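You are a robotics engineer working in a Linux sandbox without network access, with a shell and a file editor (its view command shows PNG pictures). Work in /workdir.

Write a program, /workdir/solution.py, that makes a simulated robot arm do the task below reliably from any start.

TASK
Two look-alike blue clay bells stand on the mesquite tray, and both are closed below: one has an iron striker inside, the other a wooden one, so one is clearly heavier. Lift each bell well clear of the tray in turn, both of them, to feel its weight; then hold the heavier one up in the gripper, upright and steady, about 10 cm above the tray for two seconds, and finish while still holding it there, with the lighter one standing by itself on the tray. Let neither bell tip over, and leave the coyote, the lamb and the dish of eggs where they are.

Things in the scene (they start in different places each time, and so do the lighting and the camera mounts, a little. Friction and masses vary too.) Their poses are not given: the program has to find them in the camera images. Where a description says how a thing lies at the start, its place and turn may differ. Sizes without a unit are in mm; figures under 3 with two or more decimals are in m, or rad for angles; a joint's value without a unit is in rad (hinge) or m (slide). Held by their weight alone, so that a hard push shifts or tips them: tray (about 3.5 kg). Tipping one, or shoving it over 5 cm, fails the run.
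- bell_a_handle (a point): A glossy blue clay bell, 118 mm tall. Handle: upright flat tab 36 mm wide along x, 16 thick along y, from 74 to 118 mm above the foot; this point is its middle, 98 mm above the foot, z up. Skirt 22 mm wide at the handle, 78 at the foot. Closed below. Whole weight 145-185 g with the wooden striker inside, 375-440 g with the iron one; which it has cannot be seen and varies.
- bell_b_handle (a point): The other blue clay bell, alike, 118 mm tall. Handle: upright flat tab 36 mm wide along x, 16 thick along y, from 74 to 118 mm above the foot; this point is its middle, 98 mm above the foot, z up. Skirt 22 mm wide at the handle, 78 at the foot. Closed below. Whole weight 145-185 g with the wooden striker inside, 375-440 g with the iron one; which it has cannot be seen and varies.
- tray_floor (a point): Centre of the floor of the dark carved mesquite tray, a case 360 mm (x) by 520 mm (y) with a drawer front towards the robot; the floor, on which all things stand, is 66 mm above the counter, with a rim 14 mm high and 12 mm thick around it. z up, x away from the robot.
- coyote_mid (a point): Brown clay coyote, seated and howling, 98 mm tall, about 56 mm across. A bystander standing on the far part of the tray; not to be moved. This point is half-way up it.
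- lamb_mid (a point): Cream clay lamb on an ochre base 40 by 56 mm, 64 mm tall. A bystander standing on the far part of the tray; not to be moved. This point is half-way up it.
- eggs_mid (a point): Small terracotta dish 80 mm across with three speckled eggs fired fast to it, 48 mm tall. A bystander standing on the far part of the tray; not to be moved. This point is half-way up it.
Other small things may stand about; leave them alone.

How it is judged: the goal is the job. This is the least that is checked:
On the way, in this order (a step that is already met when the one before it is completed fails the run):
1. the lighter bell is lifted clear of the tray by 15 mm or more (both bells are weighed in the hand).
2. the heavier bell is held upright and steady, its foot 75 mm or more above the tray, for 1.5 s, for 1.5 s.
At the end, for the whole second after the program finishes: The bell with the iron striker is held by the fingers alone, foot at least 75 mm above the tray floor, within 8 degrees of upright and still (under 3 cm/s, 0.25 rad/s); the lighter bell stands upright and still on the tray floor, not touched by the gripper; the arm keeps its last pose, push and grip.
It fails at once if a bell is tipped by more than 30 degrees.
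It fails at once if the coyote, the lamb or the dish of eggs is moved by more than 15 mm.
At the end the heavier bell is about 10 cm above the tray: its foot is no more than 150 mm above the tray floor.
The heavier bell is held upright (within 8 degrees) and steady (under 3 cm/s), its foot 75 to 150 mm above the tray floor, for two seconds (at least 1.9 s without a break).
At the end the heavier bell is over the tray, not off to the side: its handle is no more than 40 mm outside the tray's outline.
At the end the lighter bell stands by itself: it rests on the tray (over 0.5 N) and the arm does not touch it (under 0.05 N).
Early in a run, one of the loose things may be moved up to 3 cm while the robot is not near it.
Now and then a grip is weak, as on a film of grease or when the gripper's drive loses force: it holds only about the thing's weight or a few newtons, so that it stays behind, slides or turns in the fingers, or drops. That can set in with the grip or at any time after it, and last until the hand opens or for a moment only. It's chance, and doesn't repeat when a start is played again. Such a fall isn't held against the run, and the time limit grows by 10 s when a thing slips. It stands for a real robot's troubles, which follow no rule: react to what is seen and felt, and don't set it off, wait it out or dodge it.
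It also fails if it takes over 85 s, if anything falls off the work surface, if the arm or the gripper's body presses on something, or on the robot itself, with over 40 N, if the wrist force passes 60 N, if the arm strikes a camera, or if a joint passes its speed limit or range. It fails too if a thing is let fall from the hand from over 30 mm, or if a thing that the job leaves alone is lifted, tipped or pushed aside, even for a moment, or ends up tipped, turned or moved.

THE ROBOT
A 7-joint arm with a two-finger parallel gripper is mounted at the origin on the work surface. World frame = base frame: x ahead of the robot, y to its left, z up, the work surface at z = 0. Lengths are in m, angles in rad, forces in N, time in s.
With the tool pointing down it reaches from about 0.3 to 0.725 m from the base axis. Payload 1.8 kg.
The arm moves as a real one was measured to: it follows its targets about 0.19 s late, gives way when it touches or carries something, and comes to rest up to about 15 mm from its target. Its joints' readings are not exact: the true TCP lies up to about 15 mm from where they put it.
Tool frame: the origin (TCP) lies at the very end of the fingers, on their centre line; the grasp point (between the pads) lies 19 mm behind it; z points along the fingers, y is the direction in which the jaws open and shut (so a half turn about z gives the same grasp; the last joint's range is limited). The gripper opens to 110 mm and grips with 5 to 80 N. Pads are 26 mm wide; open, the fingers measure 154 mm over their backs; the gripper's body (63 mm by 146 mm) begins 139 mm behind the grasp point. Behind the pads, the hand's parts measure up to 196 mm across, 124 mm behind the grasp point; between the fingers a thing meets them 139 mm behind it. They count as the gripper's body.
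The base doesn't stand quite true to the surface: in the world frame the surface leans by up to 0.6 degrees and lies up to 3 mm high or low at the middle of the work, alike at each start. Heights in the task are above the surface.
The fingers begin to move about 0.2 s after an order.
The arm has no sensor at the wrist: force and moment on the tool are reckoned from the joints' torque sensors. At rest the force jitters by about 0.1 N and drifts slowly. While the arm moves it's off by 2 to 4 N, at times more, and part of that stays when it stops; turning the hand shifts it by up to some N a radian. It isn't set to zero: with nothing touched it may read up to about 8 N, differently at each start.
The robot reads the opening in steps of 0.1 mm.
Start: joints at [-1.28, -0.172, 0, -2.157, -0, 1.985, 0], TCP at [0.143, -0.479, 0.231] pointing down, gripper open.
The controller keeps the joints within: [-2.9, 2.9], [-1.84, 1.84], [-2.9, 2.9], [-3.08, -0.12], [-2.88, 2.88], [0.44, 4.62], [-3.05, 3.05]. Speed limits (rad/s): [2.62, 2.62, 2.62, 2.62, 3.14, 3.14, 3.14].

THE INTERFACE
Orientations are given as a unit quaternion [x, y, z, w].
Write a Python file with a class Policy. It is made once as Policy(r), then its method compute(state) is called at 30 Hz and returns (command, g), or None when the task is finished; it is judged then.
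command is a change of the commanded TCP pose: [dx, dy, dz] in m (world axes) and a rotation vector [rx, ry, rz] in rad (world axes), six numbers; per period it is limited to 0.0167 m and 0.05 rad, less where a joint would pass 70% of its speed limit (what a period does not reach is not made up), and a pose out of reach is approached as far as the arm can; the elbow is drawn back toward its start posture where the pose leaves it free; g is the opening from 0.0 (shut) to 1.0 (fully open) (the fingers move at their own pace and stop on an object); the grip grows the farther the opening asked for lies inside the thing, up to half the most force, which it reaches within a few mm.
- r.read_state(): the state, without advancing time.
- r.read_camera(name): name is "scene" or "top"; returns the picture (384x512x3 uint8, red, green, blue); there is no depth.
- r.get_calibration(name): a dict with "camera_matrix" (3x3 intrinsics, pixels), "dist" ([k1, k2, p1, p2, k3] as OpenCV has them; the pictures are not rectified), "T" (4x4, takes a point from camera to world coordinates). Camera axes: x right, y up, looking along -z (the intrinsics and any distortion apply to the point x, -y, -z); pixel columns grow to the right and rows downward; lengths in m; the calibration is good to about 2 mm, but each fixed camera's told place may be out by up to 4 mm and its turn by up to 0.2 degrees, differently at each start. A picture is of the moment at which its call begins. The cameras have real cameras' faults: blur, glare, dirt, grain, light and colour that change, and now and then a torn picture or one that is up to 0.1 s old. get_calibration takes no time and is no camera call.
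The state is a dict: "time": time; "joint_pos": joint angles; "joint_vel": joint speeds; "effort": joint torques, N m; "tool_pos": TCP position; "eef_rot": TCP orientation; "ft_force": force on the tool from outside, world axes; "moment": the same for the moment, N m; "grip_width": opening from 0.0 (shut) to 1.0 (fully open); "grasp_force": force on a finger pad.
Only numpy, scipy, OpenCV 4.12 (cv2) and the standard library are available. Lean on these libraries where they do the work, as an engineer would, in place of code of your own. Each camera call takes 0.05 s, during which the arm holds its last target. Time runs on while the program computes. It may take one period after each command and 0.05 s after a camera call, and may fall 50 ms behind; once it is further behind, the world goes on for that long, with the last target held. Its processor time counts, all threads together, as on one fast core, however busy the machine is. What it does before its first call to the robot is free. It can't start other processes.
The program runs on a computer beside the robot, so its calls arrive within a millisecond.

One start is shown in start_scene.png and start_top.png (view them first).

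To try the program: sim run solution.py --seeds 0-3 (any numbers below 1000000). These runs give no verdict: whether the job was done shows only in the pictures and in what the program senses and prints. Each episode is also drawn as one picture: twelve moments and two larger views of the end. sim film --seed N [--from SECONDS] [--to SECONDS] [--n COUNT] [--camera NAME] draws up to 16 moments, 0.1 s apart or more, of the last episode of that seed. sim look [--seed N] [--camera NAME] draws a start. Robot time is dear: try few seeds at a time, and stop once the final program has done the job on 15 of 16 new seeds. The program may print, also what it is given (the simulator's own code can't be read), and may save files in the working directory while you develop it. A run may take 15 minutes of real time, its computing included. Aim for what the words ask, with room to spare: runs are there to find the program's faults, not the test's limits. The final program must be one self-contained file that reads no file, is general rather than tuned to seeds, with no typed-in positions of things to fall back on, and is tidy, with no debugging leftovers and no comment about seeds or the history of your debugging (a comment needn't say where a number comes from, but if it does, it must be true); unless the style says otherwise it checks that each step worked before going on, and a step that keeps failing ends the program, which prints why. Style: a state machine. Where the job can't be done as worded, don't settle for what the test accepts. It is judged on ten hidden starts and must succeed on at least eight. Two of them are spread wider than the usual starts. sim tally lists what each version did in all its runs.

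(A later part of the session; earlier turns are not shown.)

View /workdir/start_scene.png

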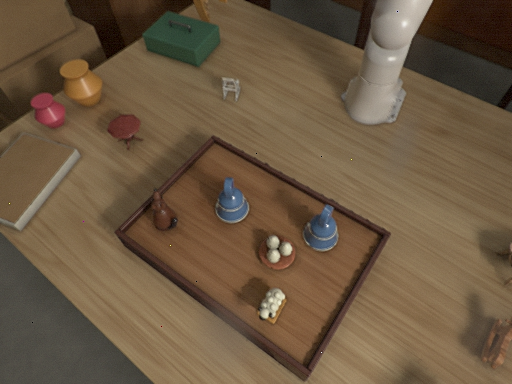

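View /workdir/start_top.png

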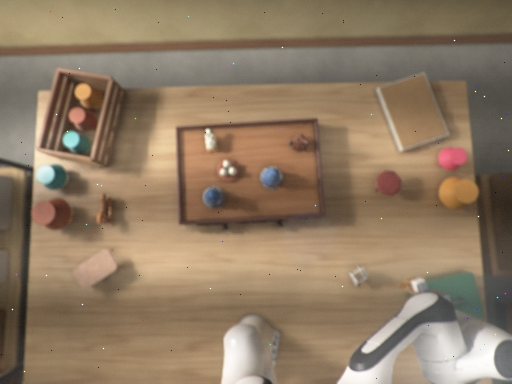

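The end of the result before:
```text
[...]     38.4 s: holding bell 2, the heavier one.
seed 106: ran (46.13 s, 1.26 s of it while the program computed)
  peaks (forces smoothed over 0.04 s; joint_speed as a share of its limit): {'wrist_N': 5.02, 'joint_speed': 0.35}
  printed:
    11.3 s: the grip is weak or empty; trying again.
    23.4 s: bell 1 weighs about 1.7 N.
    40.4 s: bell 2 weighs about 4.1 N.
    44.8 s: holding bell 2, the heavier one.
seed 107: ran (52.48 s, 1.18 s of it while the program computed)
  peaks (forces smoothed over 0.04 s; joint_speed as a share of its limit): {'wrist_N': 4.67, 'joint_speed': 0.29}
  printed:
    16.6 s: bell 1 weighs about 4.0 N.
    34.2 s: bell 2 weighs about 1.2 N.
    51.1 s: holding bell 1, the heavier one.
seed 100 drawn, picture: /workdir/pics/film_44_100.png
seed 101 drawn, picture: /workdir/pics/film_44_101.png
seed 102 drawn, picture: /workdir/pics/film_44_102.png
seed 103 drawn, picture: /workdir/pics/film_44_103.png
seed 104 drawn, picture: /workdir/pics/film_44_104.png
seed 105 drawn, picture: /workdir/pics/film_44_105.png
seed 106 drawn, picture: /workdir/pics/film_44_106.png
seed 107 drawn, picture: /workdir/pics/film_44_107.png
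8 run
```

```bash
cd /workdir; sim run solution.py --seeds 108-115 | tee r2.txt | grep -v drawn
cat > mont.py <<'E'
import cv2,glob,numpy as np
for k,name in((100,'z.png'),(108,'z2.png')):
    T=[]
    for s in range(k,k+8):
        im=cv2.imread(sorted(glob.glob('pics/film_*_%d.png'%s))[-1])
        t=np.hstack([cv2.resize(im[:225,:300],(480,360),interpolation=cv2.INTER_CUBIC),cv2.resize(im[675:,600:],(480,360),interpolation=cv2.INTER_AREA)])
        cv2.putText(t,str(s),(5,350),0,.8,(0,255,255),2);T.append(t)
    cv2.imwrite(name,np.vstack([np.hstack(T[i:i+2]) for i in range(0,8,2)]))
E
python mont.py
```

View /workdir/z.png

View /workdir/z2.png

```text
seed 108: ran (40.5 s, 0.88 s of it while the program computed)
  peaks (forces smoothed over 0.04 s; joint_speed as a share of its limit): {'wrist_N': 4.65, 'joint_speed': 0.23}
  printed:
    16.5 s: bell 1 weighs about 1.7 N.
    34.8 s: bell 2 weighs about 4.0 N.
    39.1 s: holding bell 2, the heavier one.
seed 109: ran (39.03 s, 0.65 s of it while the program computed)
  peaks (forces smoothed over 0.04 s; joint_speed as a share of its limit): {'wrist_N': 4.71, 'joint_speed': 0.22}
  printed:
    16.1 s: bell 1 weighs about 1.4 N.
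    33.3 s: bell 2 weighs about 4.0 N.
    37.7 s: holding bell 2, the heavier one.
seed 110: ran (52.47 s, 1.4 s of it while the program computed)
  peaks (forces smoothed over 0.04 s; joint_speed as a share of its limit): {'wrist_N': 4.81, 'joint_speed': 0.22}
  printed:
    17.0 s: bell 1 weighs about 4.0 N.
    34.6 s: bell 2 weighs about 1.6 N.
    51.1 s: holding bell 1, the heavier one.
seed 111: ran (39.35 s, 0.73 s of it while the program computed)
  peaks (forces smoothed over 0.04 s; joint_speed as a share of its limit): {'wrist_N': 4.55, 'joint_speed': 0.21}
  printed:
    16.1 s: bell 1 weighs about 1.6 N.
    33.6 s: bell 2 weighs about 3.8 N.
    38.0 s: holding bell 2, the heavier one.
seed 112: ran (39.71 s, 0.86 s of it while the program computed)
  peaks (forces smoothed over 0.04 s; joint_speed as a share of its limit): {'wrist_N': 4.78, 'joint_speed': 0.53}
  printed:
    17.0 s: bell 1 weighs about 1.6 N.
    34.0 s: bell 2 weighs about 3.7 N.
    38.4 s: holding bell 2, the heavier one.
seed 113: ran (40.03 s, 0.65 s of it while the program computed)
  peaks (forces smoothed over 0.04 s; joint_speed as a share of its limit): {'wrist_N': 4.88, 'joint_speed': 0.41}
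  printed:
    17.1 s: bell 1 weighs about 2.0 N.
    34.3 s: bell 2 weighs about 4.0 N.
    38.7 s: holding bell 2, the heavier one.
seed 114: ran (40.19 s, 0.57 s of it while the program computed)
  peaks (forces smoothed over 0.04 s; joint_speed as a share of its limit): {'wrist_N': 4.67, 'joint_speed': 0.22}
  printed:
    16.6 s: bell 1 weighs about 1.5 N.
    34.5 s: bell 2 weighs about 3.9 N.
    38.8 s: holding bell 2, the heavier one.
seed 115: ran (50.67 s, 0.8 s of it while the program computed)
  peaks (forces smoothed over 0.04 s; joint_speed as a share of its limit): {'wrist_N': 4.7, 'joint_speed': 0.24}
  printed:
    16.3 s: bell 1 weighs about 3.8 N.
    33.5 s: bell 2 weighs about 1.8 N.
    49.3 s: holding bell 1, the heavier one.
8 run
```

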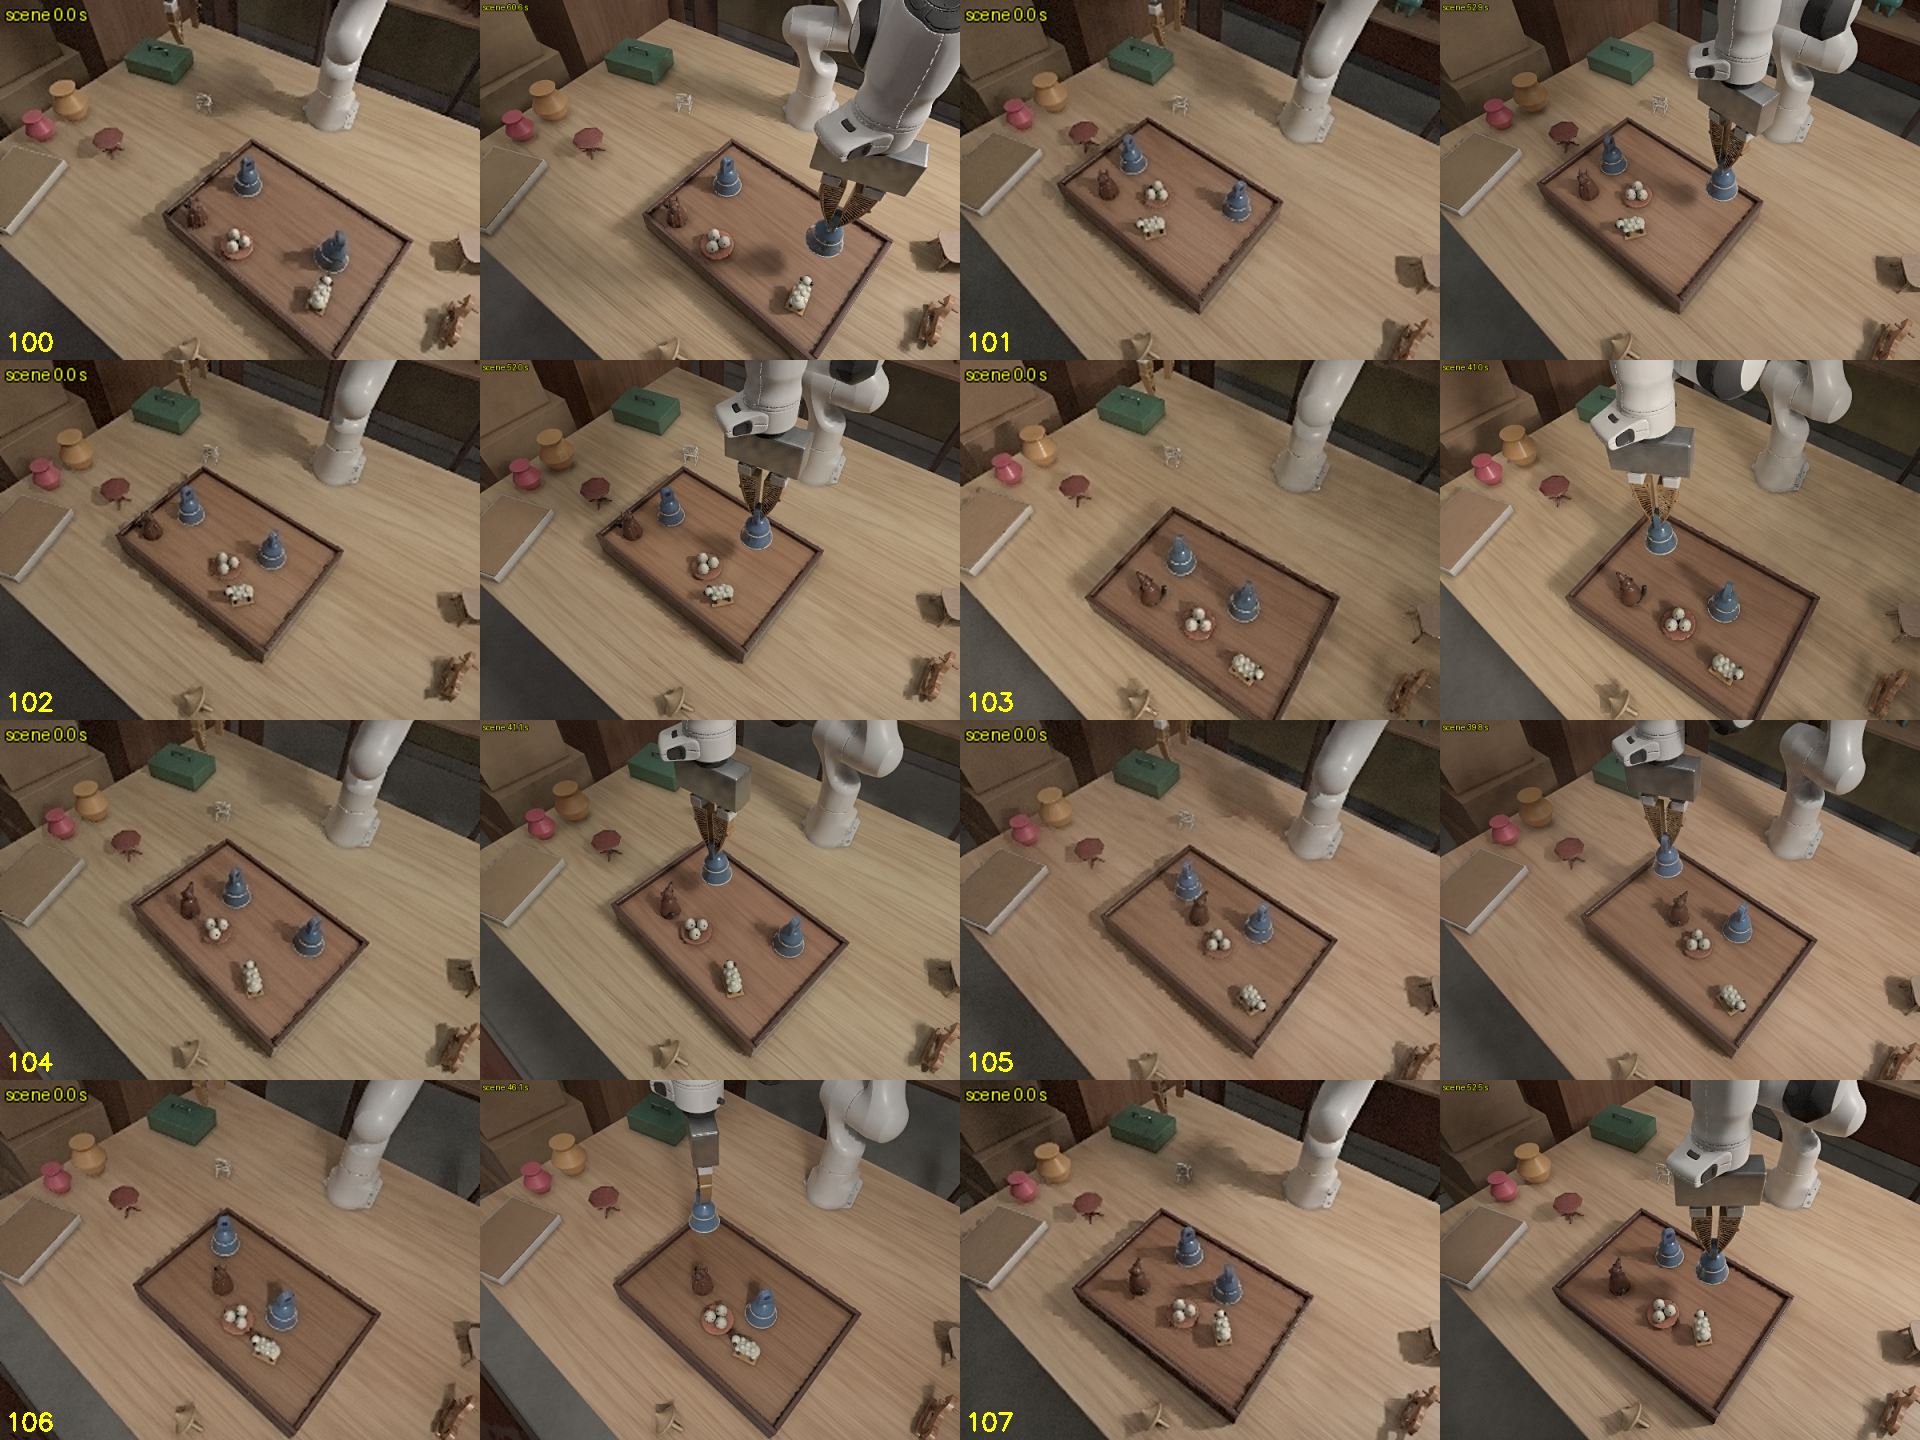

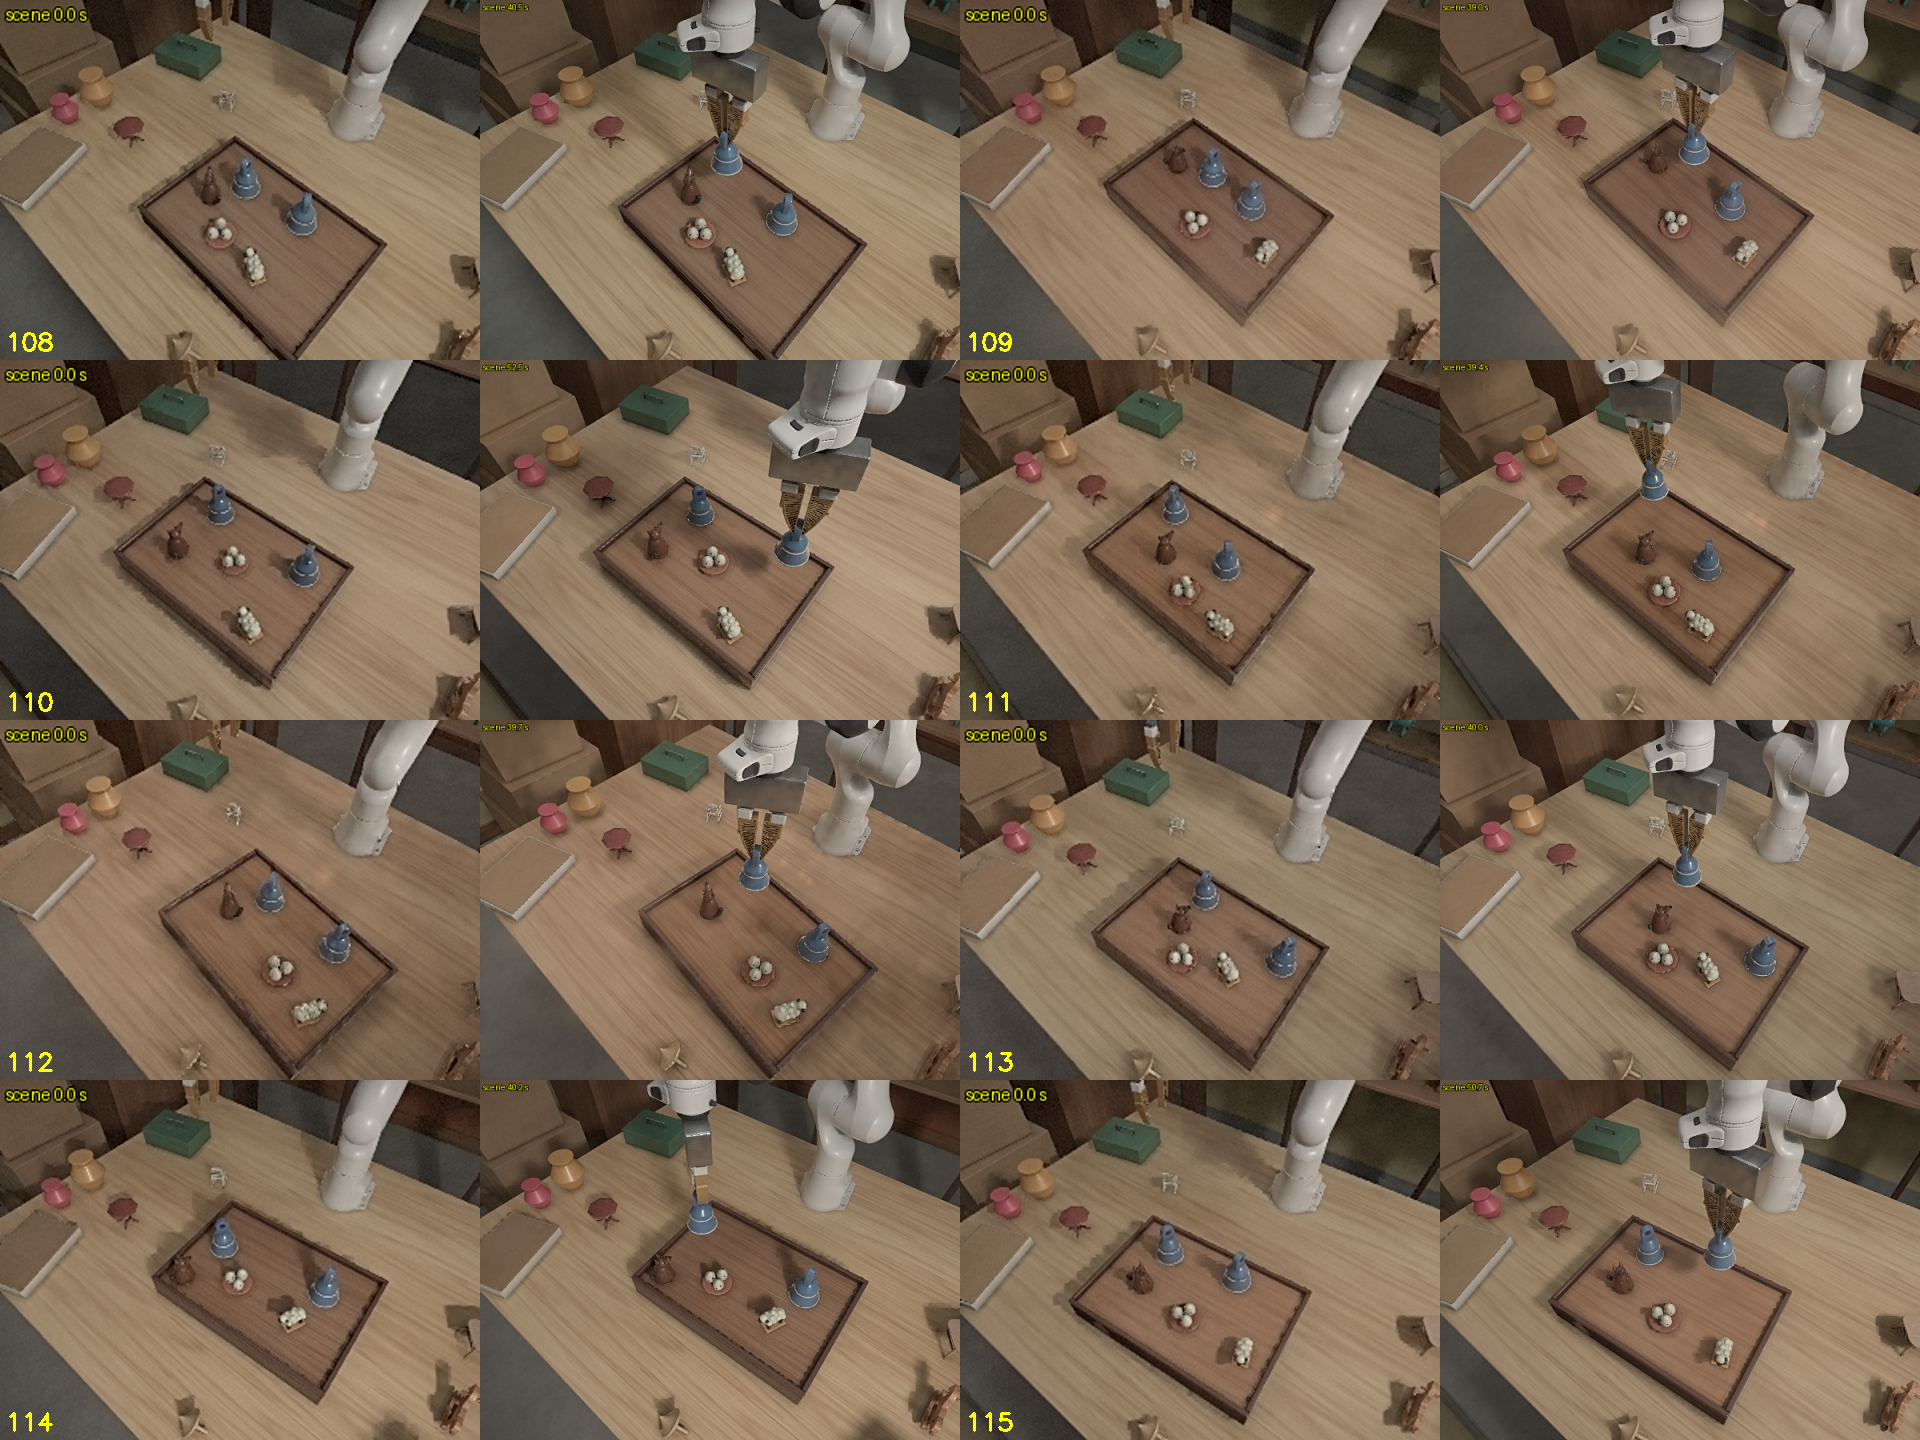

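```bash
cd /workdir; python - <<'E'
import pickle,glob,numpy as np
from scipy.spatial.transform import Rotation as R
o=[]
for f in glob.glob('old/*.pkl'):
    L=pickle.load(open(f,'rb'));S=L['st'];h=[s for s in S if s['n']=='hold'];g=[e for e in L['ev'] if e['n']=='lift'][-1]
    P=np.array([s['tool_pos'] for s in h]);t=np.array([s['time'] for s in h])
    r0=R.from_quat(min(S,key=lambda s:abs(s['time']-g['t']))['eef_rot'])
    o.append([t[-1]-t[0],(np.linalg.norm(np.diff(P,axis=0),axis=1)/np.diff(t)).max()*1e3,(P[-1,2]-g['pos'][2])*1e3,np.degrees((R.from_quat(h[-1]['eef_rot'])*r0.inv()).magnitude())])
print(len(o),np.min(o,0),np.max(o,0))
E
sim tally | tail -30; mkdir -p dev; mv *.py *.txt z*.png *_all.png *_z.png data logs old dev/; mv dev/solution.py .; rm -rf __pycache__; cat solution.py
```

```text
12 [2.70000000e+00 2.61471215e-01 1.01972048e+02 4.57628396e-02] [  2.7          0.49892992 104.14363407   0.58696163]
version 1, probe.py: 2 runs, on seeds 0-1; peak wrist force 0 N, highest fall 0 mm, largest shift of a thing to be left alone 0 mm
version 2, probe.py: 10 runs, on seeds 2-11; peak wrist force 0 N, highest fall 0 mm, largest shift of a thing to be left alone 0 mm
version 3, probe2.py: 2 runs, on seeds 0-1; peak wrist force 1 N, highest fall 0 mm, largest shift of a thing to be left alone 0 mm
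version 4, dev.py: 2 runs, on seeds 0-1; peak wrist force 5 N, highest fall 0 mm, largest shift of a thing to be left alone 2 mm
version 5, devt.py: 6 runs, on seeds 2-7; peak wrist force 24 N, highest fall 0 mm, largest shift of a thing to be left alone 0 mm
version 6, dev.py: 4 runs, on seeds 4-7; peak wrist force 5 N, highest fall 0 mm, largest shift of a thing to be left alone 5 mm
version 7, dev.py: 8 runs, on seeds 8-15; peak wrist force 6 N, highest fall 1 mm, largest shift of a thing to be left alone 4 mm
version 8, devd.py: 2 runs, on seeds 16-17; peak wrist force 5 N, highest fall 80 mm, largest shift of a thing to be left alone 30 mm
version 9, solution.py as it stands: 16 runs, on seeds 100-115; peak wrist force 5 N, highest fall 0 mm, largest shift of a thing to be left alone 4 mm
"""Weigh two look-alike bells in the hand and hold the heavier one up over the tray.

The scene camera finds the bells and the true place of the fingers by matching outline
models to its pictures. Each bell is weighed against the empty hand at the same pose, by the
force on the tool and by how far the arm gives way.
"""
from collections import deque
from dataclasses import dataclass

import cv2
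import numpy as np
from scipy.optimize import least_squares
from scipy.spatial.transform import Rotation

cv2.setNumThreads(1)

RATE = 30                  # control periods per second
LAG = 6                    # periods by which the arm trails its target
STIFFNESS = 500.0          # N/m with which the arm holds its height, roughly
MAX_STEP = 0.016           # most the target is moved in one period
STROKE = 0.110             # full opening of the gripper
UP = np.array([0.0, 0.0, 1.0])

FLOOR = 0.066 + 0.003      # tray floor above the counter, which itself lies a little high
HANDLE_THICKNESS = 0.016
GRIP_HEIGHT = 0.086        # fingertips above the foot of a gripped bell
TRAVEL_Z = FLOOR + 0.175   # fingertips well above everything on the tray
WEIGH_LIFT = 0.045
SHOW_LIFT = 0.103
BOB = 0.010                # the hand bobs this far above and below the weighing height
BOB_PERIODS = 56           # control periods per bob
OPENING = 0.060            # finger gap on the way down round a handle
STANDOFF = 0.060           # the hand waits this far behind a bell, as the camera sees it
SIGHT_AZIMUTH = -0.5       # where the arm pauses on its way in to show the camera its hand

SAG_SHARE = 0.75           # the arm's sag counts for more than the noisier force reading
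CLEAR_DIFFERENCE = 0.8     # N by which the two weights must differ
CONTACT_FORCE = 8.0
FIRM_GRIP = 20.0
SLIP_SHIFT = 0.005         # movement of a held bell, across the line of sight, that is a slip
CREEP_SHIFT = 0.002        # the same, over the final hold
HOLD_TIME = 2.6
MAX_TRIES = 5

BELL_MATCH = 0.55          # share of the picture's variance that a model has to explain
HAND_MATCH = 0.3
MAX_CANDIDATES = 5         # blue spots that are tried as bells


# ---------------------------------------------------------------- outline models
# A model is a list of (corner points of a convex part, colour label), in drawing order.

ANGLES = np.linspace(0, 2 * np.pi, 24, endpoint=False)


def lathe(*profile):
    """Points on the circles (radius, height), given in mm."""
    return np.vstack([np.c_[r * np.cos(ANGLES), r * np.sin(ANGLES), np.full(len(ANGLES), z)]
                      for r, z in profile]) / 1000


def prism(outline, half_width):
    """Points of an outline (y, distance behind the TCP) drawn out along x, given in mm."""
    return np.array([(x, y, -z) for y, z in outline for x in (-half_width, half_width)]) / 1000


BLUE, CREAM, PURPLE = range(3)
# The handle is drawn a little slimmer than it is, which suits its outline in the pictures.
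TAB = np.array([(x, y, z) for y in (-7, 7) for x, z in
                [(-17, 74), (17, 74)] + [(17 * np.cos(a), 100 + 18 * np.sin(a))
                                         for a in ANGLES[:13]]]) / 1000
MARK = np.c_[7.5 * np.cos(ANGLES), np.full(len(ANGLES), 7), 101.5 + 5 * np.sin(ANGLES)] / 1000
MARK_TINT = np.array([0.1, -0.35])  # its blueness and greenness, less those of the glaze
BELL = [(lathe((40, 0), (40, 2)), CREAM),
        (lathe((35, 2), (24, 36)), BLUE),
        (lathe((32, 36), (32, 37)), CREAM),
        (lathe((25, 37), (27, 50), (21.5, 61), (17, 69), (11, 74)), BLUE),
        (TAB, BLUE)]

ORANGE, WHITE, GREY = range(3)
FINGER = prism([(0, 0), (3, 0), (23, 42), (37, 80), (38.5, 117), (0, 117)], 12)
MOUNT = prism([(12, 117), (41, 117), (12, 147), (41, 147)], 14)
BODY = prism([(-72, 158), (72, 158), (-72, 234), (72, 234)], 24)


def bell_model(foot, rot, eye):
    facing = np.sign((eye - foot) @ rot.apply([0, 1, 0]))
    parts = BELL + [(MARK * [1, facing, 1], PURPLE)]
    return [(foot + rot.apply(points), label) for points, label in parts]


def hand_model(tcp, rot, gap, eye):
    near = np.sign((eye - tcp) @ rot.apply([0, 1, 0]))
    parts = [((points + [0, gap / 2, 0]) * [1, side, 1], label)
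             for side in (-near, near) for points, label in ((FINGER, ORANGE), (MOUNT, WHITE))]
    return [(tcp + rot.apply(points), label) for points, label in parts + [(BODY, GREY)]]


def about_z(angle):
    return Rotation.from_rotvec(angle * UP)


def azimuth(point):
    return np.arctan2(point[1], point[0])


def pointing_down(yaw, place):
    """Tool pointing down with its x along yaw or against it, whichever twists the wrist less."""
    twist = (yaw - azimuth(place) + np.pi / 2) % np.pi - np.pi / 2
    return about_z(azimuth(place) + twist) * Rotation.from_quat([1, 0, 0, 0])


# ---------------------------------------------------------------- vision

class Camera:
    """The scene camera and its geometry."""

    def __init__(self, robot):
        self.robot = robot
        calibration = robot.get_calibration("scene")
        self.matrix = np.array(calibration["camera_matrix"], float)
        self.dist = np.array(calibration["dist"], float)
        pose = np.array(calibration["T"], float)
        self.eye = pose[:3, 3]
        self.axes = pose[:3, :3] * [1, -1, -1]

    def picture(self, frames=3):
        """Blueness, greenness and (weakly) brightness of the median of some frames."""
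        rgb = np.median([self.robot.read_camera("scene") for _ in range(frames)], axis=0)
        r, g, b = cv2.split(rgb.astype(np.float32) + 4)
        total = r + g + b
        return np.dstack([(b - r) / total, (2 * g - r - b) / total, 0.08 * np.log(total)])

    def project(self, points):
        local = (np.atleast_2d(points) - self.eye) @ self.axes
        return cv2.projectPoints(local, np.zeros(3), np.zeros(3), self.matrix, self.dist)[0][:, 0]

    def ray(self, pixel):
        x, y = cv2.undistortPoints(np.array([[pixel]], float), self.matrix, self.dist)[0, 0]
        direction = self.axes @ [x, y, 1]
        return direction / np.linalg.norm(direction)

    def at_height(self, pixel, z):
        ray = self.ray(pixel)
        return self.eye + ray * (z - self.eye[2]) / ray[2]

    def displacement(self, point, shift):
        """The move across the line of sight that shifts a point's image by so many pixels."""
        ray = self.ray(self.project(point)[0] + shift)
        return self.eye + ray * np.linalg.norm(point - self.eye) - point


class Window:
    """The part of a picture round some points, to which models are matched."""

    def __init__(self, camera, picture, points, margin):
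        self.camera = camera
        pixels = camera.project(points)
        limit = np.array(picture.shape[1::-1])
        self.origin = np.clip(pixels.min(0) - margin, 0, limit - 8).astype(int)
        self.end = np.clip(pixels.max(0) + margin, self.origin + 8, limit).astype(int)
        self.size = tuple(int(n) for n in self.end - self.origin)
        self.seen = self.crop(picture)
        self.behind = np.zeros_like(self.seen)
        self.used = np.ones(self.seen.shape[:2], bool)

    def crop(self, picture):
        return picture[self.origin[1]:self.end[1], self.origin[0]:self.end[0]]

    def draw(self, model, shift=(0, 0), fine=4):
        """How much of each pixel each of the model's three colours covers."""
        canvas = np.zeros((self.size[1] * fine, self.size[0] * fine, 3), np.uint8)
        for points, label in model:
            pixels = (self.camera.project(points) + shift - self.origin + 0.5) * fine - 0.5
            hull = cv2.convexHull((16 * pixels).astype(np.int32))
            cv2.fillConvexPoly(canvas, hull, [255 * (label == i) for i in range(3)], shift=4)
        cover = cv2.resize(canvas, self.size, interpolation=cv2.INTER_AREA)
        return cv2.GaussianBlur(cover.astype(np.float32) / 255, (0, 0), 0.8)

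    def near(self, model, pixels):
        outline = (self.draw(model, fine=1).sum(2) > 0.3).astype(np.uint8)
        disc = cv2.getStructuringElement(cv2.MORPH_ELLIPSE, (2 * pixels + 1,) * 2)
        return cv2.dilate(outline, disc) > 0

    def misfit(self, cover):
        """What is left of the picture once the model's colours are fitted to it."""
        cover = cover[self.used]
        bare = 1 - cover.sum(1, keepdims=True)
        basis = np.c_[cover, bare].astype(float)
        values = self.seen[self.used] - bare * self.behind[self.used]
        colours = np.linalg.solve(basis.T @ basis + 1e-2 * np.eye(4), basis.T @ values)
        return (values - basis @ colours).ravel()

    def cost(self, cover):
        return np.sum(self.misfit(cover) ** 2)

    def align(self, model, reach):
        """The pixel shift that best lays the model on the picture, and how well it matches."""
        if self.used.sum() < 200:
            return np.zeros(2), 0.0
        cover = self.draw(model)

        def moved(shift):
            return cv2.warpAffine(cover, np.c_[np.eye(2), shift], self.size,
                                  borderMode=cv2.BORDER_REPLICATE)

        def jacobian(shift):
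            return np.transpose([self.misfit(moved(shift + d)) - self.misfit(moved(shift - d))
                                 for d in 0.5 * np.eye(2)])

        steps = np.arange(-reach, reach + 1, 4.0)
        start = min(((u, v) for u in steps for v in steps), key=lambda s: self.cost(moved(s)))
        fit = least_squares(lambda s: self.misfit(moved(s)), start, jacobian, method="lm",
                            ftol=1e-4, max_nfev=10)
        return fit.x, 1 - 2 * fit.cost / self.cost(0 * cover)


@dataclass
class Bell:
    foot: np.ndarray
    yaw: float
    tare: float | None = None
    weight: float | None = None

    def distance(self, other):
        return np.linalg.norm(self.foot - other.foot)


def corners(model):
    return np.vstack([points for points, _ in model])


def fit_turn(camera, picture, foot, hand, step=3, wrong_turns=()):
    """The turn of a standing bell's handle, tried every step degrees, bar those found wrong.

    The outline alone hardly tells a turn from its mirror image; the purple mark does.
    """
    handle = [(foot + lathe((19, 80), (19, 118)), BLUE)]
    whole = handle + bell_model(foot, about_z(0), camera.eye)
    window = Window(camera, picture[..., :2], corners(handle), 8)
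    used = window.near(handle, 3) & ~window.near(hand, 3)
    hidden = window.near(whole, 2).astype(np.uint8)
    levels = np.clip(128 + 250 * window.seen, 0, 255).astype(np.uint8)
    behind = np.dstack([cv2.inpaint(c, hidden, 3, cv2.INPAINT_NS) for c in cv2.split(levels)]) / 250

    def cost(yaw):
        cover = window.draw(bell_model(foot, about_z(yaw), camera.eye))[used]
        bare = 1 - cover.sum(1, keepdims=True)
        basis = np.c_[1 - bare, bare]
        values = window.seen[used] - cover[:, [PURPLE]] * MARK_TINT - bare * behind[used]
        left = values - basis @ np.linalg.lstsq(basis, values, rcond=None)[0]
        return np.sum((left * [1, 2]) ** 2)

    turns = [yaw for yaw in np.radians(np.arange(-90, 90, step))
             if all(abs(np.sin(yaw - wrong)) > 0.25 for wrong in wrong_turns)]
    return min(turns, key=cost)


def fit_bell(camera, picture, foot, hand):
    """Refine a rough place into a standing bell's place and turn; returns (match, bell)."""
    yaw = 0.0
    for reach in (12, 0):
        model = bell_model(foot, about_z(yaw), camera.eye)
        window = Window(camera, picture[..., :2], corners(model), reach + 6)
        window.used = window.near(model, reach + 6) & ~window.near(hand, 3)
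        shift, match = window.align(model, reach)
        if match < BELL_MATCH / 2:
            break
        middle = camera.project(foot + 0.04 * UP)[0]
        foot = camera.at_height(middle + shift, FLOOR + 0.04) - 0.04 * UP
        yaw = fit_turn(camera, picture, foot, hand, step=15)
    return match, Bell(foot, yaw)


def find_bells(camera, picture, hand):
    """The standing bells within the arm's reach, best match first."""
    smooth = cv2.GaussianBlur(picture, (0, 0), 2.5)
    blueness = np.where(smooth[..., 1] < 0.15, smooth[..., 0], -1)
    peaks = (blueness == cv2.dilate(blueness, np.ones((25, 25)))) & (blueness > -0.05)
    places = [camera.at_height((u, v), FLOOR + 0.07) - 0.07 * UP
              for v, u in sorted(zip(*np.nonzero(peaks)), key=lambda peak: -blueness[peak])]
    places = [p for p in places if 0.28 < np.hypot(*p[:2]) < 0.75 and abs(azimuth(p)) < 1.0]
    fits = [fit_bell(camera, picture, place, hand) for place in places[:MAX_CANDIDATES]]
    bells = []
    for match, bell in sorted(fits, key=lambda fit: -fit[0]):
        if match > BELL_MATCH and all(bell.distance(other) > 0.06 for other in bells):
            bells.append(bell)
    return bells


class HandEye:
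    """Where the camera sees the TCP, less where the joints put it.

    The offset is one part fixed in the world and one that turns with the arm. A sighting
    measures it only across the line of sight; sightings at different azimuths give the depth.
    """

    def __init__(self):
        self.rows = [np.diag(1 / np.array([0.003] * 3 + [0.007] * 3))]
        self.values = [np.zeros(6)]
        self.latest = np.zeros(3)

    @staticmethod
    def basis(place):
        return np.c_[np.eye(3), about_z(azimuth(place)).as_matrix()]

    def fitted(self, place):
        terms = np.linalg.lstsq(np.vstack(self.rows), np.concatenate(self.values), rcond=None)[0]
        return self.basis(place) @ terms

    def offset(self, place):
        return self.fitted(place) + self.latest

    def add(self, place, offset, ray, noise=0.0015):
        across = np.eye(3) - np.outer(ray, ray)
        self.rows.append(across @ self.basis(place) / noise)
< truncated lines 327-402 >
...goal; returns False if stop() cut in."""
        for period in range(round(timeout * RATE)):
            if stop and stop():
                return False
            if period >= LAG and np.abs(self.goal - self.pos).max() < tolerance:
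                break
            yield self.step((2.5, 2.5, 2.5))
        return True

    def halt(self):
        """Drop the rest of a vertical move and stay at the present height."""
        self.goal = np.r_[self.goal[:2], self.pos[2]]

    def feel_load(self, direction, stop=None):
        """The downward load on the tool plus an unknown zero; None if stop() cut in.

        The hand bobs, at first in the given direction, and the last whole bob is averaged,
        so that the joints' friction cancels.
        """
        middle, loads = self.goal, []
        for period in range(1, BOB_PERIODS * 3 // 2 + 1):
            if stop and stop():
                return None
            self.goal = middle + direction * BOB * np.sin(2 * np.pi * period / BOB_PERIODS) * UP
            yield self.step()
            sag = self.sent[2] - self.pos[2]
            loads.append(SAG_SHARE * STIFFNESS * sag - (1 - SAG_SHARE) * self.forces[-1])
        return np.mean(loads[-BOB_PERIODS:])


# ---------------------------------------------------------------- the task

class Failure(Exception):
    """A step has failed too often."""


class Policy:
    """A state machine. Each state yields commands and returns the state to run next."""

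    def __init__(self, robot):
        self.camera = Camera(robot)
        self.hand_eye = HandEye()
        self.arm = None
        self.machine = self.run()
        self.failures = {}
        self.background = None   # the picture without the arm
        self.sidestep = 0.0      # turn about the base for another view after a failed look
        self.bells = []
        self.bell = None         # the bell being worked on
        self.chosen = None       # the heavier bell, once that is known
        self.wrong_turns = []    # turns at which the fingers jammed on this bell's handle
        self.grip_pos = None     # TCP reading at which the bell was taken
        self.in_hand = None      # the bell's foot and turn in the tool frame
        self.slid = np.zeros(3)  # how far the held bell was last seen from there

    def compute(self, state):
        if self.arm is None:
            self.arm = Arm(state)
        self.arm.update(state)
        command = next(self.machine, None)
        return None if command is None else (command, self.arm.opening / STROKE)

    def run(self):
        state = self.survey
        try:
            while state:
                state = yield from state()
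        except Failure as failure:
            self.say(f"giving up: {failure}")

    def say(self, message):
        print(f"{self.arm.time:.1f} s: {message}.")

    def setback(self, reason):
        """Count a failed check; one that keeps failing ends the program."""
        self.failures[reason] = self.failures.get(reason, 0) + 1
        if self.failures[reason] >= MAX_TRIES:
            raise Failure(f"{reason} ({MAX_TRIES} times)")
        self.say(f"{reason}; trying again")

    # ------------------------------------------------------------ sensing

    def bell_number(self):
        return 1 + (self.bell is self.bells[1])

    def other_bell(self):
        return next(bell for bell in self.bells if bell is not self.bell)

    def tcp(self):
        return self.arm.pos + self.hand_eye.offset(self.arm.pos)

    def hand(self):
        return hand_model(self.tcp(), self.arm.rot, self.arm.gap, self.camera.eye)

    def above_bell(self, lift):
        """The TCP reading that grips the bell when its foot is this high above the tray."""
        place = self.bell.foot + (GRIP_HEIGHT + lift) * UP
        return place - self.hand_eye.offset(place)

    def viewing_place(self, rot):
        """A place for the TCP behind the bell at which both fingers are in the picture."""
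        away = (self.bell.foot - self.camera.eye) * [1, 1, 0]
        behind = self.bell.foot + STANDOFF * away / np.linalg.norm(away)
        behind[2] = TRAVEL_Z
        inward = -np.sign(azimuth(behind))
        for turn in self.sidestep + np.arange(0, 0.4, 0.04):
            place = about_z(inward * turn).apply(behind)
            fingers = hand_model(place, rot, OPENING, self.camera.eye)[:-1]
            pixels = self.camera.project(corners(fingers))
            if np.all((pixels > 0) & (pixels < self.background.shape[1::-1])):
                return place
        return behind

    def sight_hand(self, picture):
        """Find the fingers in the picture and update the hand-eye offset."""
        hand, tcp = self.hand(), self.tcp()
        window = Window(self.camera, picture, corners(hand[:-1]), 14)
        window.behind = window.crop(self.background)
        bells = (window.behind[..., 0] > 0.08) | (window.seen[..., 0] > 0.08)
        window.used = window.near(hand[:-1], 14) & ~bells
        shift, match = window.align(hand, 12)
        middle = tcp + 0.06 * UP
        offset = tcp + self.camera.displacement(middle, shift) - self.arm.pos
        if match < HAND_MATCH or np.linalg.norm(offset) > 0.03:
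            return False
        self.hand_eye.add(self.arm.pos, offset, self.camera.ray(self.camera.project(middle)[0]))
        return True

    def held_bell_shift(self, frames):
        """How far the bell is seen from its place in the hand; None if it is not seen there."""
        foot = self.tcp() + self.arm.rot.apply(self.in_hand[0])
        model = bell_model(foot, self.arm.rot * self.in_hand[1], self.camera.eye)
        window = Window(self.camera, self.camera.picture(frames)[..., :2], corners(model), 8)
        other = self.other_bell()
        other_model = bell_model(other.foot, about_z(other.yaw), self.camera.eye)
        clutter = window.near(other_model, 3) & ~window.near(model, 0)
        window.used = window.near(model, 8) & ~window.near(self.hand(), 2) & ~clutter
        shift, match = window.align(model, 0)
        return self.camera.displacement(foot + 0.03 * UP, shift) if match > BELL_MATCH else None

    def hand_empty(self):
        return self.arm.gap < HANDLE_THICKNESS / 2

    def grip_failing(self):
        return self.arm.grip < FIRM_GRIP or self.arm.gap < HANDLE_THICKNESS - 0.004

    def still_held(self):
        """Whether the grip is firm and the bell where it was taken; a bad picture is retaken."""
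        for frames in (1, 3):
            if self.grip_failing():
                return False
            shift = self.held_bell_shift(frames)
            if shift is not None and np.linalg.norm(shift) < SLIP_SHIFT:
                self.slid = shift
                return True
        return False

    # ------------------------------------------------------------ states

    def survey(self):
        """Find both bells while the arm is out of the way."""
        self.background = self.camera.picture(5)
        bells = find_bells(self.camera, self.background, self.hand())
        if len(bells) < 2:
            self.setback("the two bells are not both seen")
            yield from self.arm.wait(0.5)
            return self.survey
        self.bells = sorted(bells[:2], key=lambda bell: -azimuth(bell.foot))
        self.bell = self.bells[0]
        return self.show_hand

    def show_hand(self):
        """Take a first sighting of the fingers, from another side than the later ones."""
        reach = np.mean([np.hypot(*bell.foot[:2]) for bell in self.bells])
        place = about_z(SIGHT_AZIMUTH + self.sidestep).apply([reach, 0, TRAVEL_Z])
        self.arm.opening = OPENING
        yield from self.arm.move(place, pointing_down(azimuth(place) + 0.4, place), speed=0.25)
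        yield from self.arm.wait(0.5)
        if not self.sight_hand(self.camera.picture()):
            self.setback("the hand is not seen")
            self.sidestep += 0.08
            return self.show_hand
        self.sidestep = 0.0
        return self.approach

    def approach(self):
        """Wait just behind the bell, and look at both it and the fingers afresh."""
        rot = pointing_down(self.bell.yaw, self.bell.foot)
        yield from self.arm.move(self.viewing_place(rot), rot, speed=0.22)
        yield from self.arm.wait(0.5)
        picture = self.camera.picture()
        hand_seen = self.sight_hand(picture)
        seen = [bell for bell in find_bells(self.camera, picture, self.hand())
                if bell.distance(self.bell) < min(0.15, bell.distance(self.other_bell()))]
        if not (hand_seen and seen):
            self.setback("the bell is not seen standing on the tray" if hand_seen
                         else "the hand is not seen")
            self.sidestep += 0.08
            return self.approach
        self.sidestep = 0.0
        bell = self.bell
        bell.foot = seen[0].foot
        bell.yaw = fit_turn(self.camera, picture, bell.foot, self.hand(),
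                            wrong_turns=self.wrong_turns)
        yield from self.arm.move(self.above_bell(WEIGH_LIFT + BOB),
                                 pointing_down(bell.yaw, bell.foot), speed=0.12)
        return self.tare if self.bell.tare is None else self.descend

    def tare(self):
        """Feel the empty hand at the pose where the bell will be weighed."""
        yield from self.arm.move(self.above_bell(WEIGH_LIFT))
        self.bell.tare = yield from self.arm.feel_load(-1)
        return self.descend

    def descend(self):
        """Lower the open fingers round the handle."""
        yield from self.arm.wait(0.3)
        free = self.arm.force

        def touching():
            return self.arm.blocked(free)

        if not ((yield from self.arm.move(self.above_bell(0), speed=0.045,
                                          gain=(2.5, 2.5, 2.5), stop=touching))
                and (yield from self.arm.settle(stop=touching))):
            self.arm.halt()
            self.setback("the fingers met something on the way down")
            return self.retreat
        return self.grasp

    def grasp(self):
        """Close on the handle, and note where the bell then sits in the hand."""
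        self.arm.opening = 0.0
        yield from self.arm.wait(2.0, stop=lambda: self.arm.grip > FIRM_GRIP)
        yield from self.arm.wait(0.4)
        if self.arm.gap > HANDLE_THICKNESS + 0.004:
            self.setback("the fingers did not close on the flats of the handle")
            self.wrong_turns.append(self.bell.yaw)
            return self.release
        self.wrong_turns = []
        if self.grip_failing():
            self.setback("the grip is weak or empty")
            return self.release
        self.grip_pos = self.arm.pos.copy()
        to_tool = self.arm.rot.inv()
        turn = to_tool * about_z(self.bell.yaw)
        self.in_hand = (to_tool.apply(self.bell.foot - self.tcp()), turn)
        shift = self.held_bell_shift(3)
        if shift is None:
            self.setback("the bell is not seen between the fingers")
            return self.release
        self.in_hand = (self.in_hand[0] + to_tool.apply(shift), turn)
        return self.lift

    def lift(self):
        """Lift the bell clear of the tray and see that it came along."""
        if not ((yield from self.arm.move(self.grip_pos + WEIGH_LIFT * UP, speed=0.05,
                                          stop=self.grip_failing))
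                and (yield from self.arm.settle(stop=self.grip_failing))
                and self.still_held()):
            return self.slipped
        return self.raise_up if self.chosen else self.weigh

    def weigh(self):
        """Feel the bell's weight, and choose the heavier once both are known."""
        load = yield from self.arm.feel_load(+1, stop=self.grip_failing)
        yield from self.arm.wait(0.3, stop=self.grip_failing)
        if load is None or not self.still_held():
            return self.slipped
        self.bell.weight = load - self.bell.tare
        self.say(f"bell {self.bell_number()} weighs about {self.bell.weight:.1f} N")
        if all(bell.weight is not None for bell in self.bells):
            light, heavy = sorted(self.bells, key=lambda bell: bell.weight)
            if heavy.weight - light.weight > CLEAR_DIFFERENCE:
                self.chosen = heavy
            else:
                self.setback("the two weights do not differ clearly")
                light.tare = light.weight = heavy.tare = heavy.weight = None
        return self.raise_up if self.chosen is self.bell else self.set_down

    def slipped(self):
        """Stop at once; the bell is put down if it is still between the fingers."""
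        self.arm.halt()
        yield self.arm.step()
        self.setback("the bell slipped in the fingers")
        return self.set_down

    def set_down(self):
        """Lower the bell until the tray carries it."""
        hanging = self.arm.force

        def ended():
            return self.hand_empty() or self.arm.blocked(hanging)

        for lift, speed in ((0.008, 0.05), (-0.001, 0.02)):
            if not (yield from self.arm.move(self.grip_pos + lift * UP, speed=speed, stop=ended)):
                break
        else:
            yield from self.arm.settle(tolerance=0.001, stop=ended)
        if ended():
            self.arm.halt()
        return self.release

    def release(self):
        """Open the fingers."""
        self.arm.opening = OPENING
        if (yield from self.arm.wait(2.0, stop=lambda: self.arm.gap > OPENING - 0.01)):
            self.setback("the fingers do not open")
            return self.release
        return self.retreat

    def retreat(self):
        """Rise clear of the bell and pick the one to take next."""
        yield from self.arm.move(np.r_[self.arm.goal[:2], TRAVEL_Z], speed=0.11)
        self.bell = self.chosen or next(bell for bell in self.bells if bell.weight is None)
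        return self.approach

    def raise_up(self):
        """Take the heavier bell up to the height at which it is shown."""
        if not (yield from self.arm.move(self.grip_pos + SHOW_LIFT * UP, speed=0.05,
                                         stop=self.grip_failing)):
            return self.slipped
        yield from self.arm.settle(tolerance=0.003, stop=self.grip_failing)
        yield from self.arm.wait(0.3, stop=self.grip_failing)
        return self.hold

    def hold(self):
        """Keep still, and finish once the bell has stayed put for long enough."""
        if not self.still_held():
            return self.slipped
        first, end = self.slid, self.arm.time + HOLD_TIME
        while self.arm.time < end:
            yield from self.arm.wait(0.1, stop=self.grip_failing)
            if not self.still_held():
                return self.slipped
        if np.linalg.norm(self.slid - first) > CREEP_SHIFT:
            self.setback("the bell did not keep still")
            return self.hold
        self.say(f"holding bell {self.bell_number()}, the heavier one")
        return None
```

```bash
cd /workdir/dev; python - <<'E'
import pickle,glob,numpy as np,cv2
T=[]
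for f in sorted(glob.glob('logs/*.pkl'))+sorted(glob.glob('old/*.pkl')):
    L=pickle.load(open(f,'rb'));P=[p[2] for p in L['pics']]
    a,b=[cv2.cvtColor(np.median(x,0).astype(np.uint8),cv2.COLOR_RGB2GRAY).astype(np.float32) for x in(P[:5],P[-3:])]
    b*=np.median(a)/np.median(b)
    T.append(np.clip(np.dstack([a,b,b])*1.5,0,255).astype(np.uint8)[100:384,80:470])
    B=np.array([e['bell'][:2] for e in L['ev'] if e['bell'] is not None]);g=[B[np.linalg.norm(B-B[0],axis=1)<.08],B[np.linalg.norm(B-B[0],axis=1)>=.08]]
    print(f,[round(np.linalg.norm(x-x[0],axis=1).max()*1e3,1) for x in g])
while len(T)%5:T.append(T[0]*0)
cv2.imwrite('z.png',np.vstack([np.hstack(T[i:i+5]) for i in range(0,len(T),5)]))
E
```

View /workdir/dev/z.png

```text
logs/26840.pkl [np.float64(26.1), np.float64(39.1)]
logs/26841.pkl [np.float64(37.6), np.float64(4.7)]
old/11764.pkl [np.float64(1.7), np.float64(0.1)]
old/11821.pkl [np.float64(2.2), np.float64(0.1)]
old/12661.pkl [np.float64(2.1), np.float64(0.1)]
old/2261.pkl [np.float64(1.4), np.float64(0.2)]
old/2262.pkl [np.float64(0.1), np.float64(0.1)]
old/2263.pkl [np.float64(3.1), np.float64(0.1)]
old/2265.pkl [np.float64(3.1), np.float64(0.2)]
old/22860.pkl [np.float64(7.6), np.float64(0.2)]
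old/22864.pkl [np.float64(0.2), np.float64(1.5)]
old/22865.pkl [np.float64(3.2), np.float64(0.2)]
old/22866.pkl [np.float64(0.3), np.float64(0.2)]
old/8667.pkl [np.float64(0.0), np.float64(2.5)]
```

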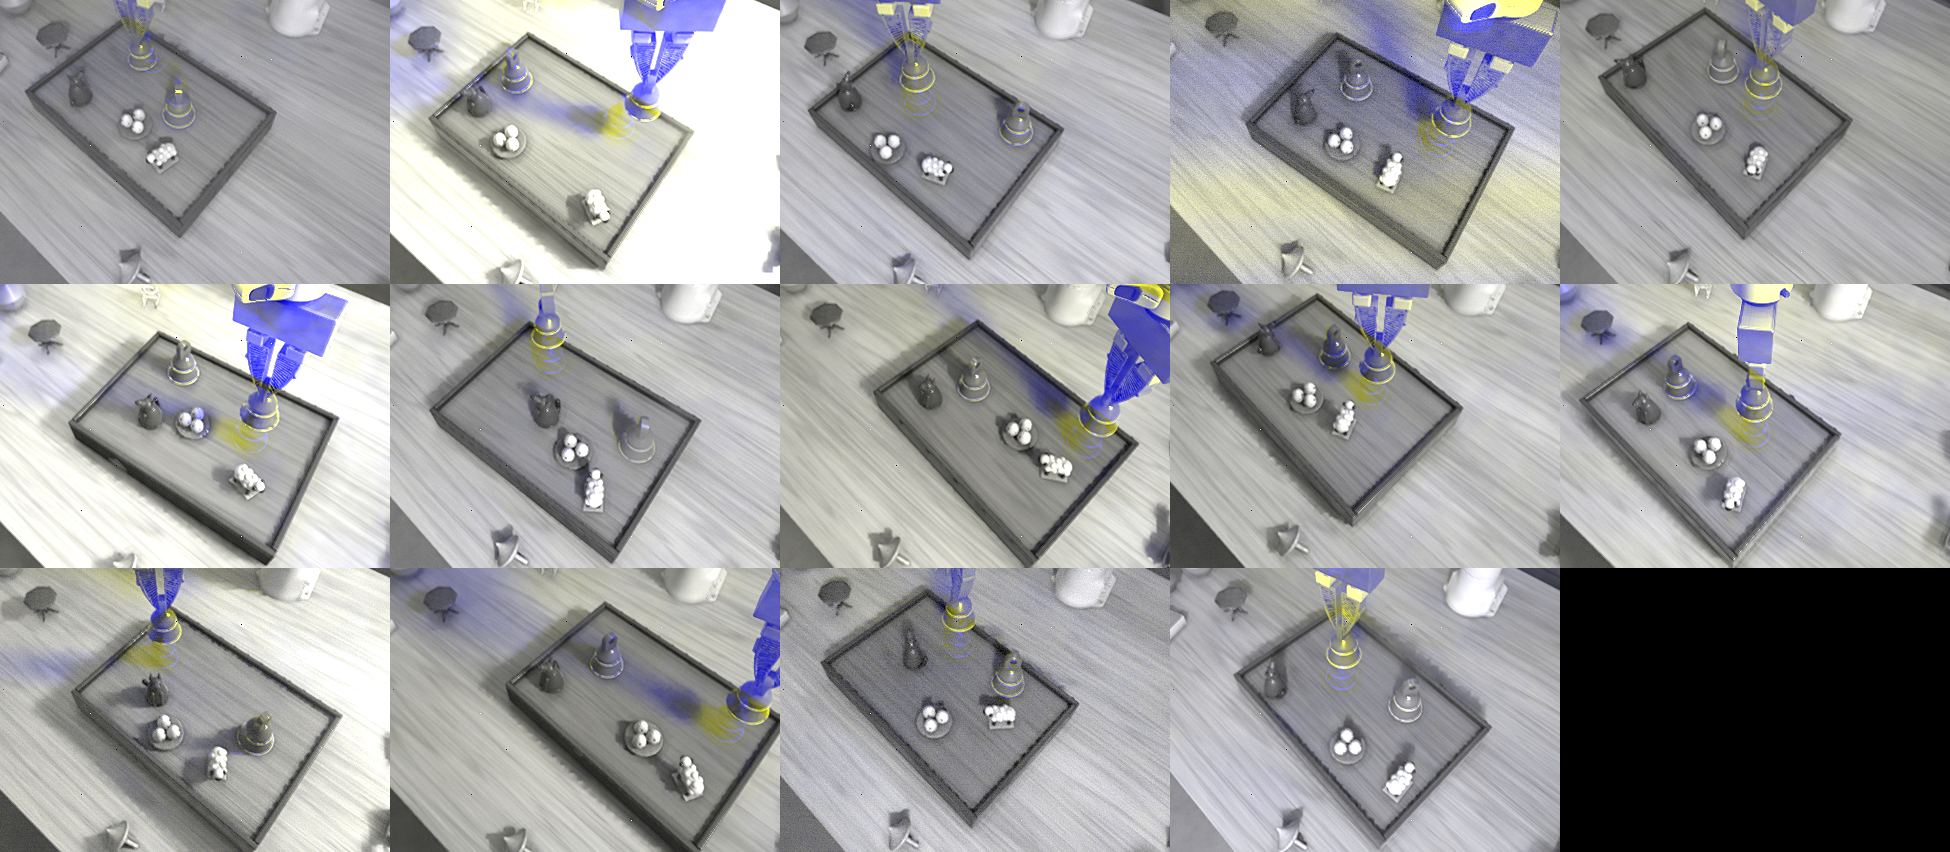

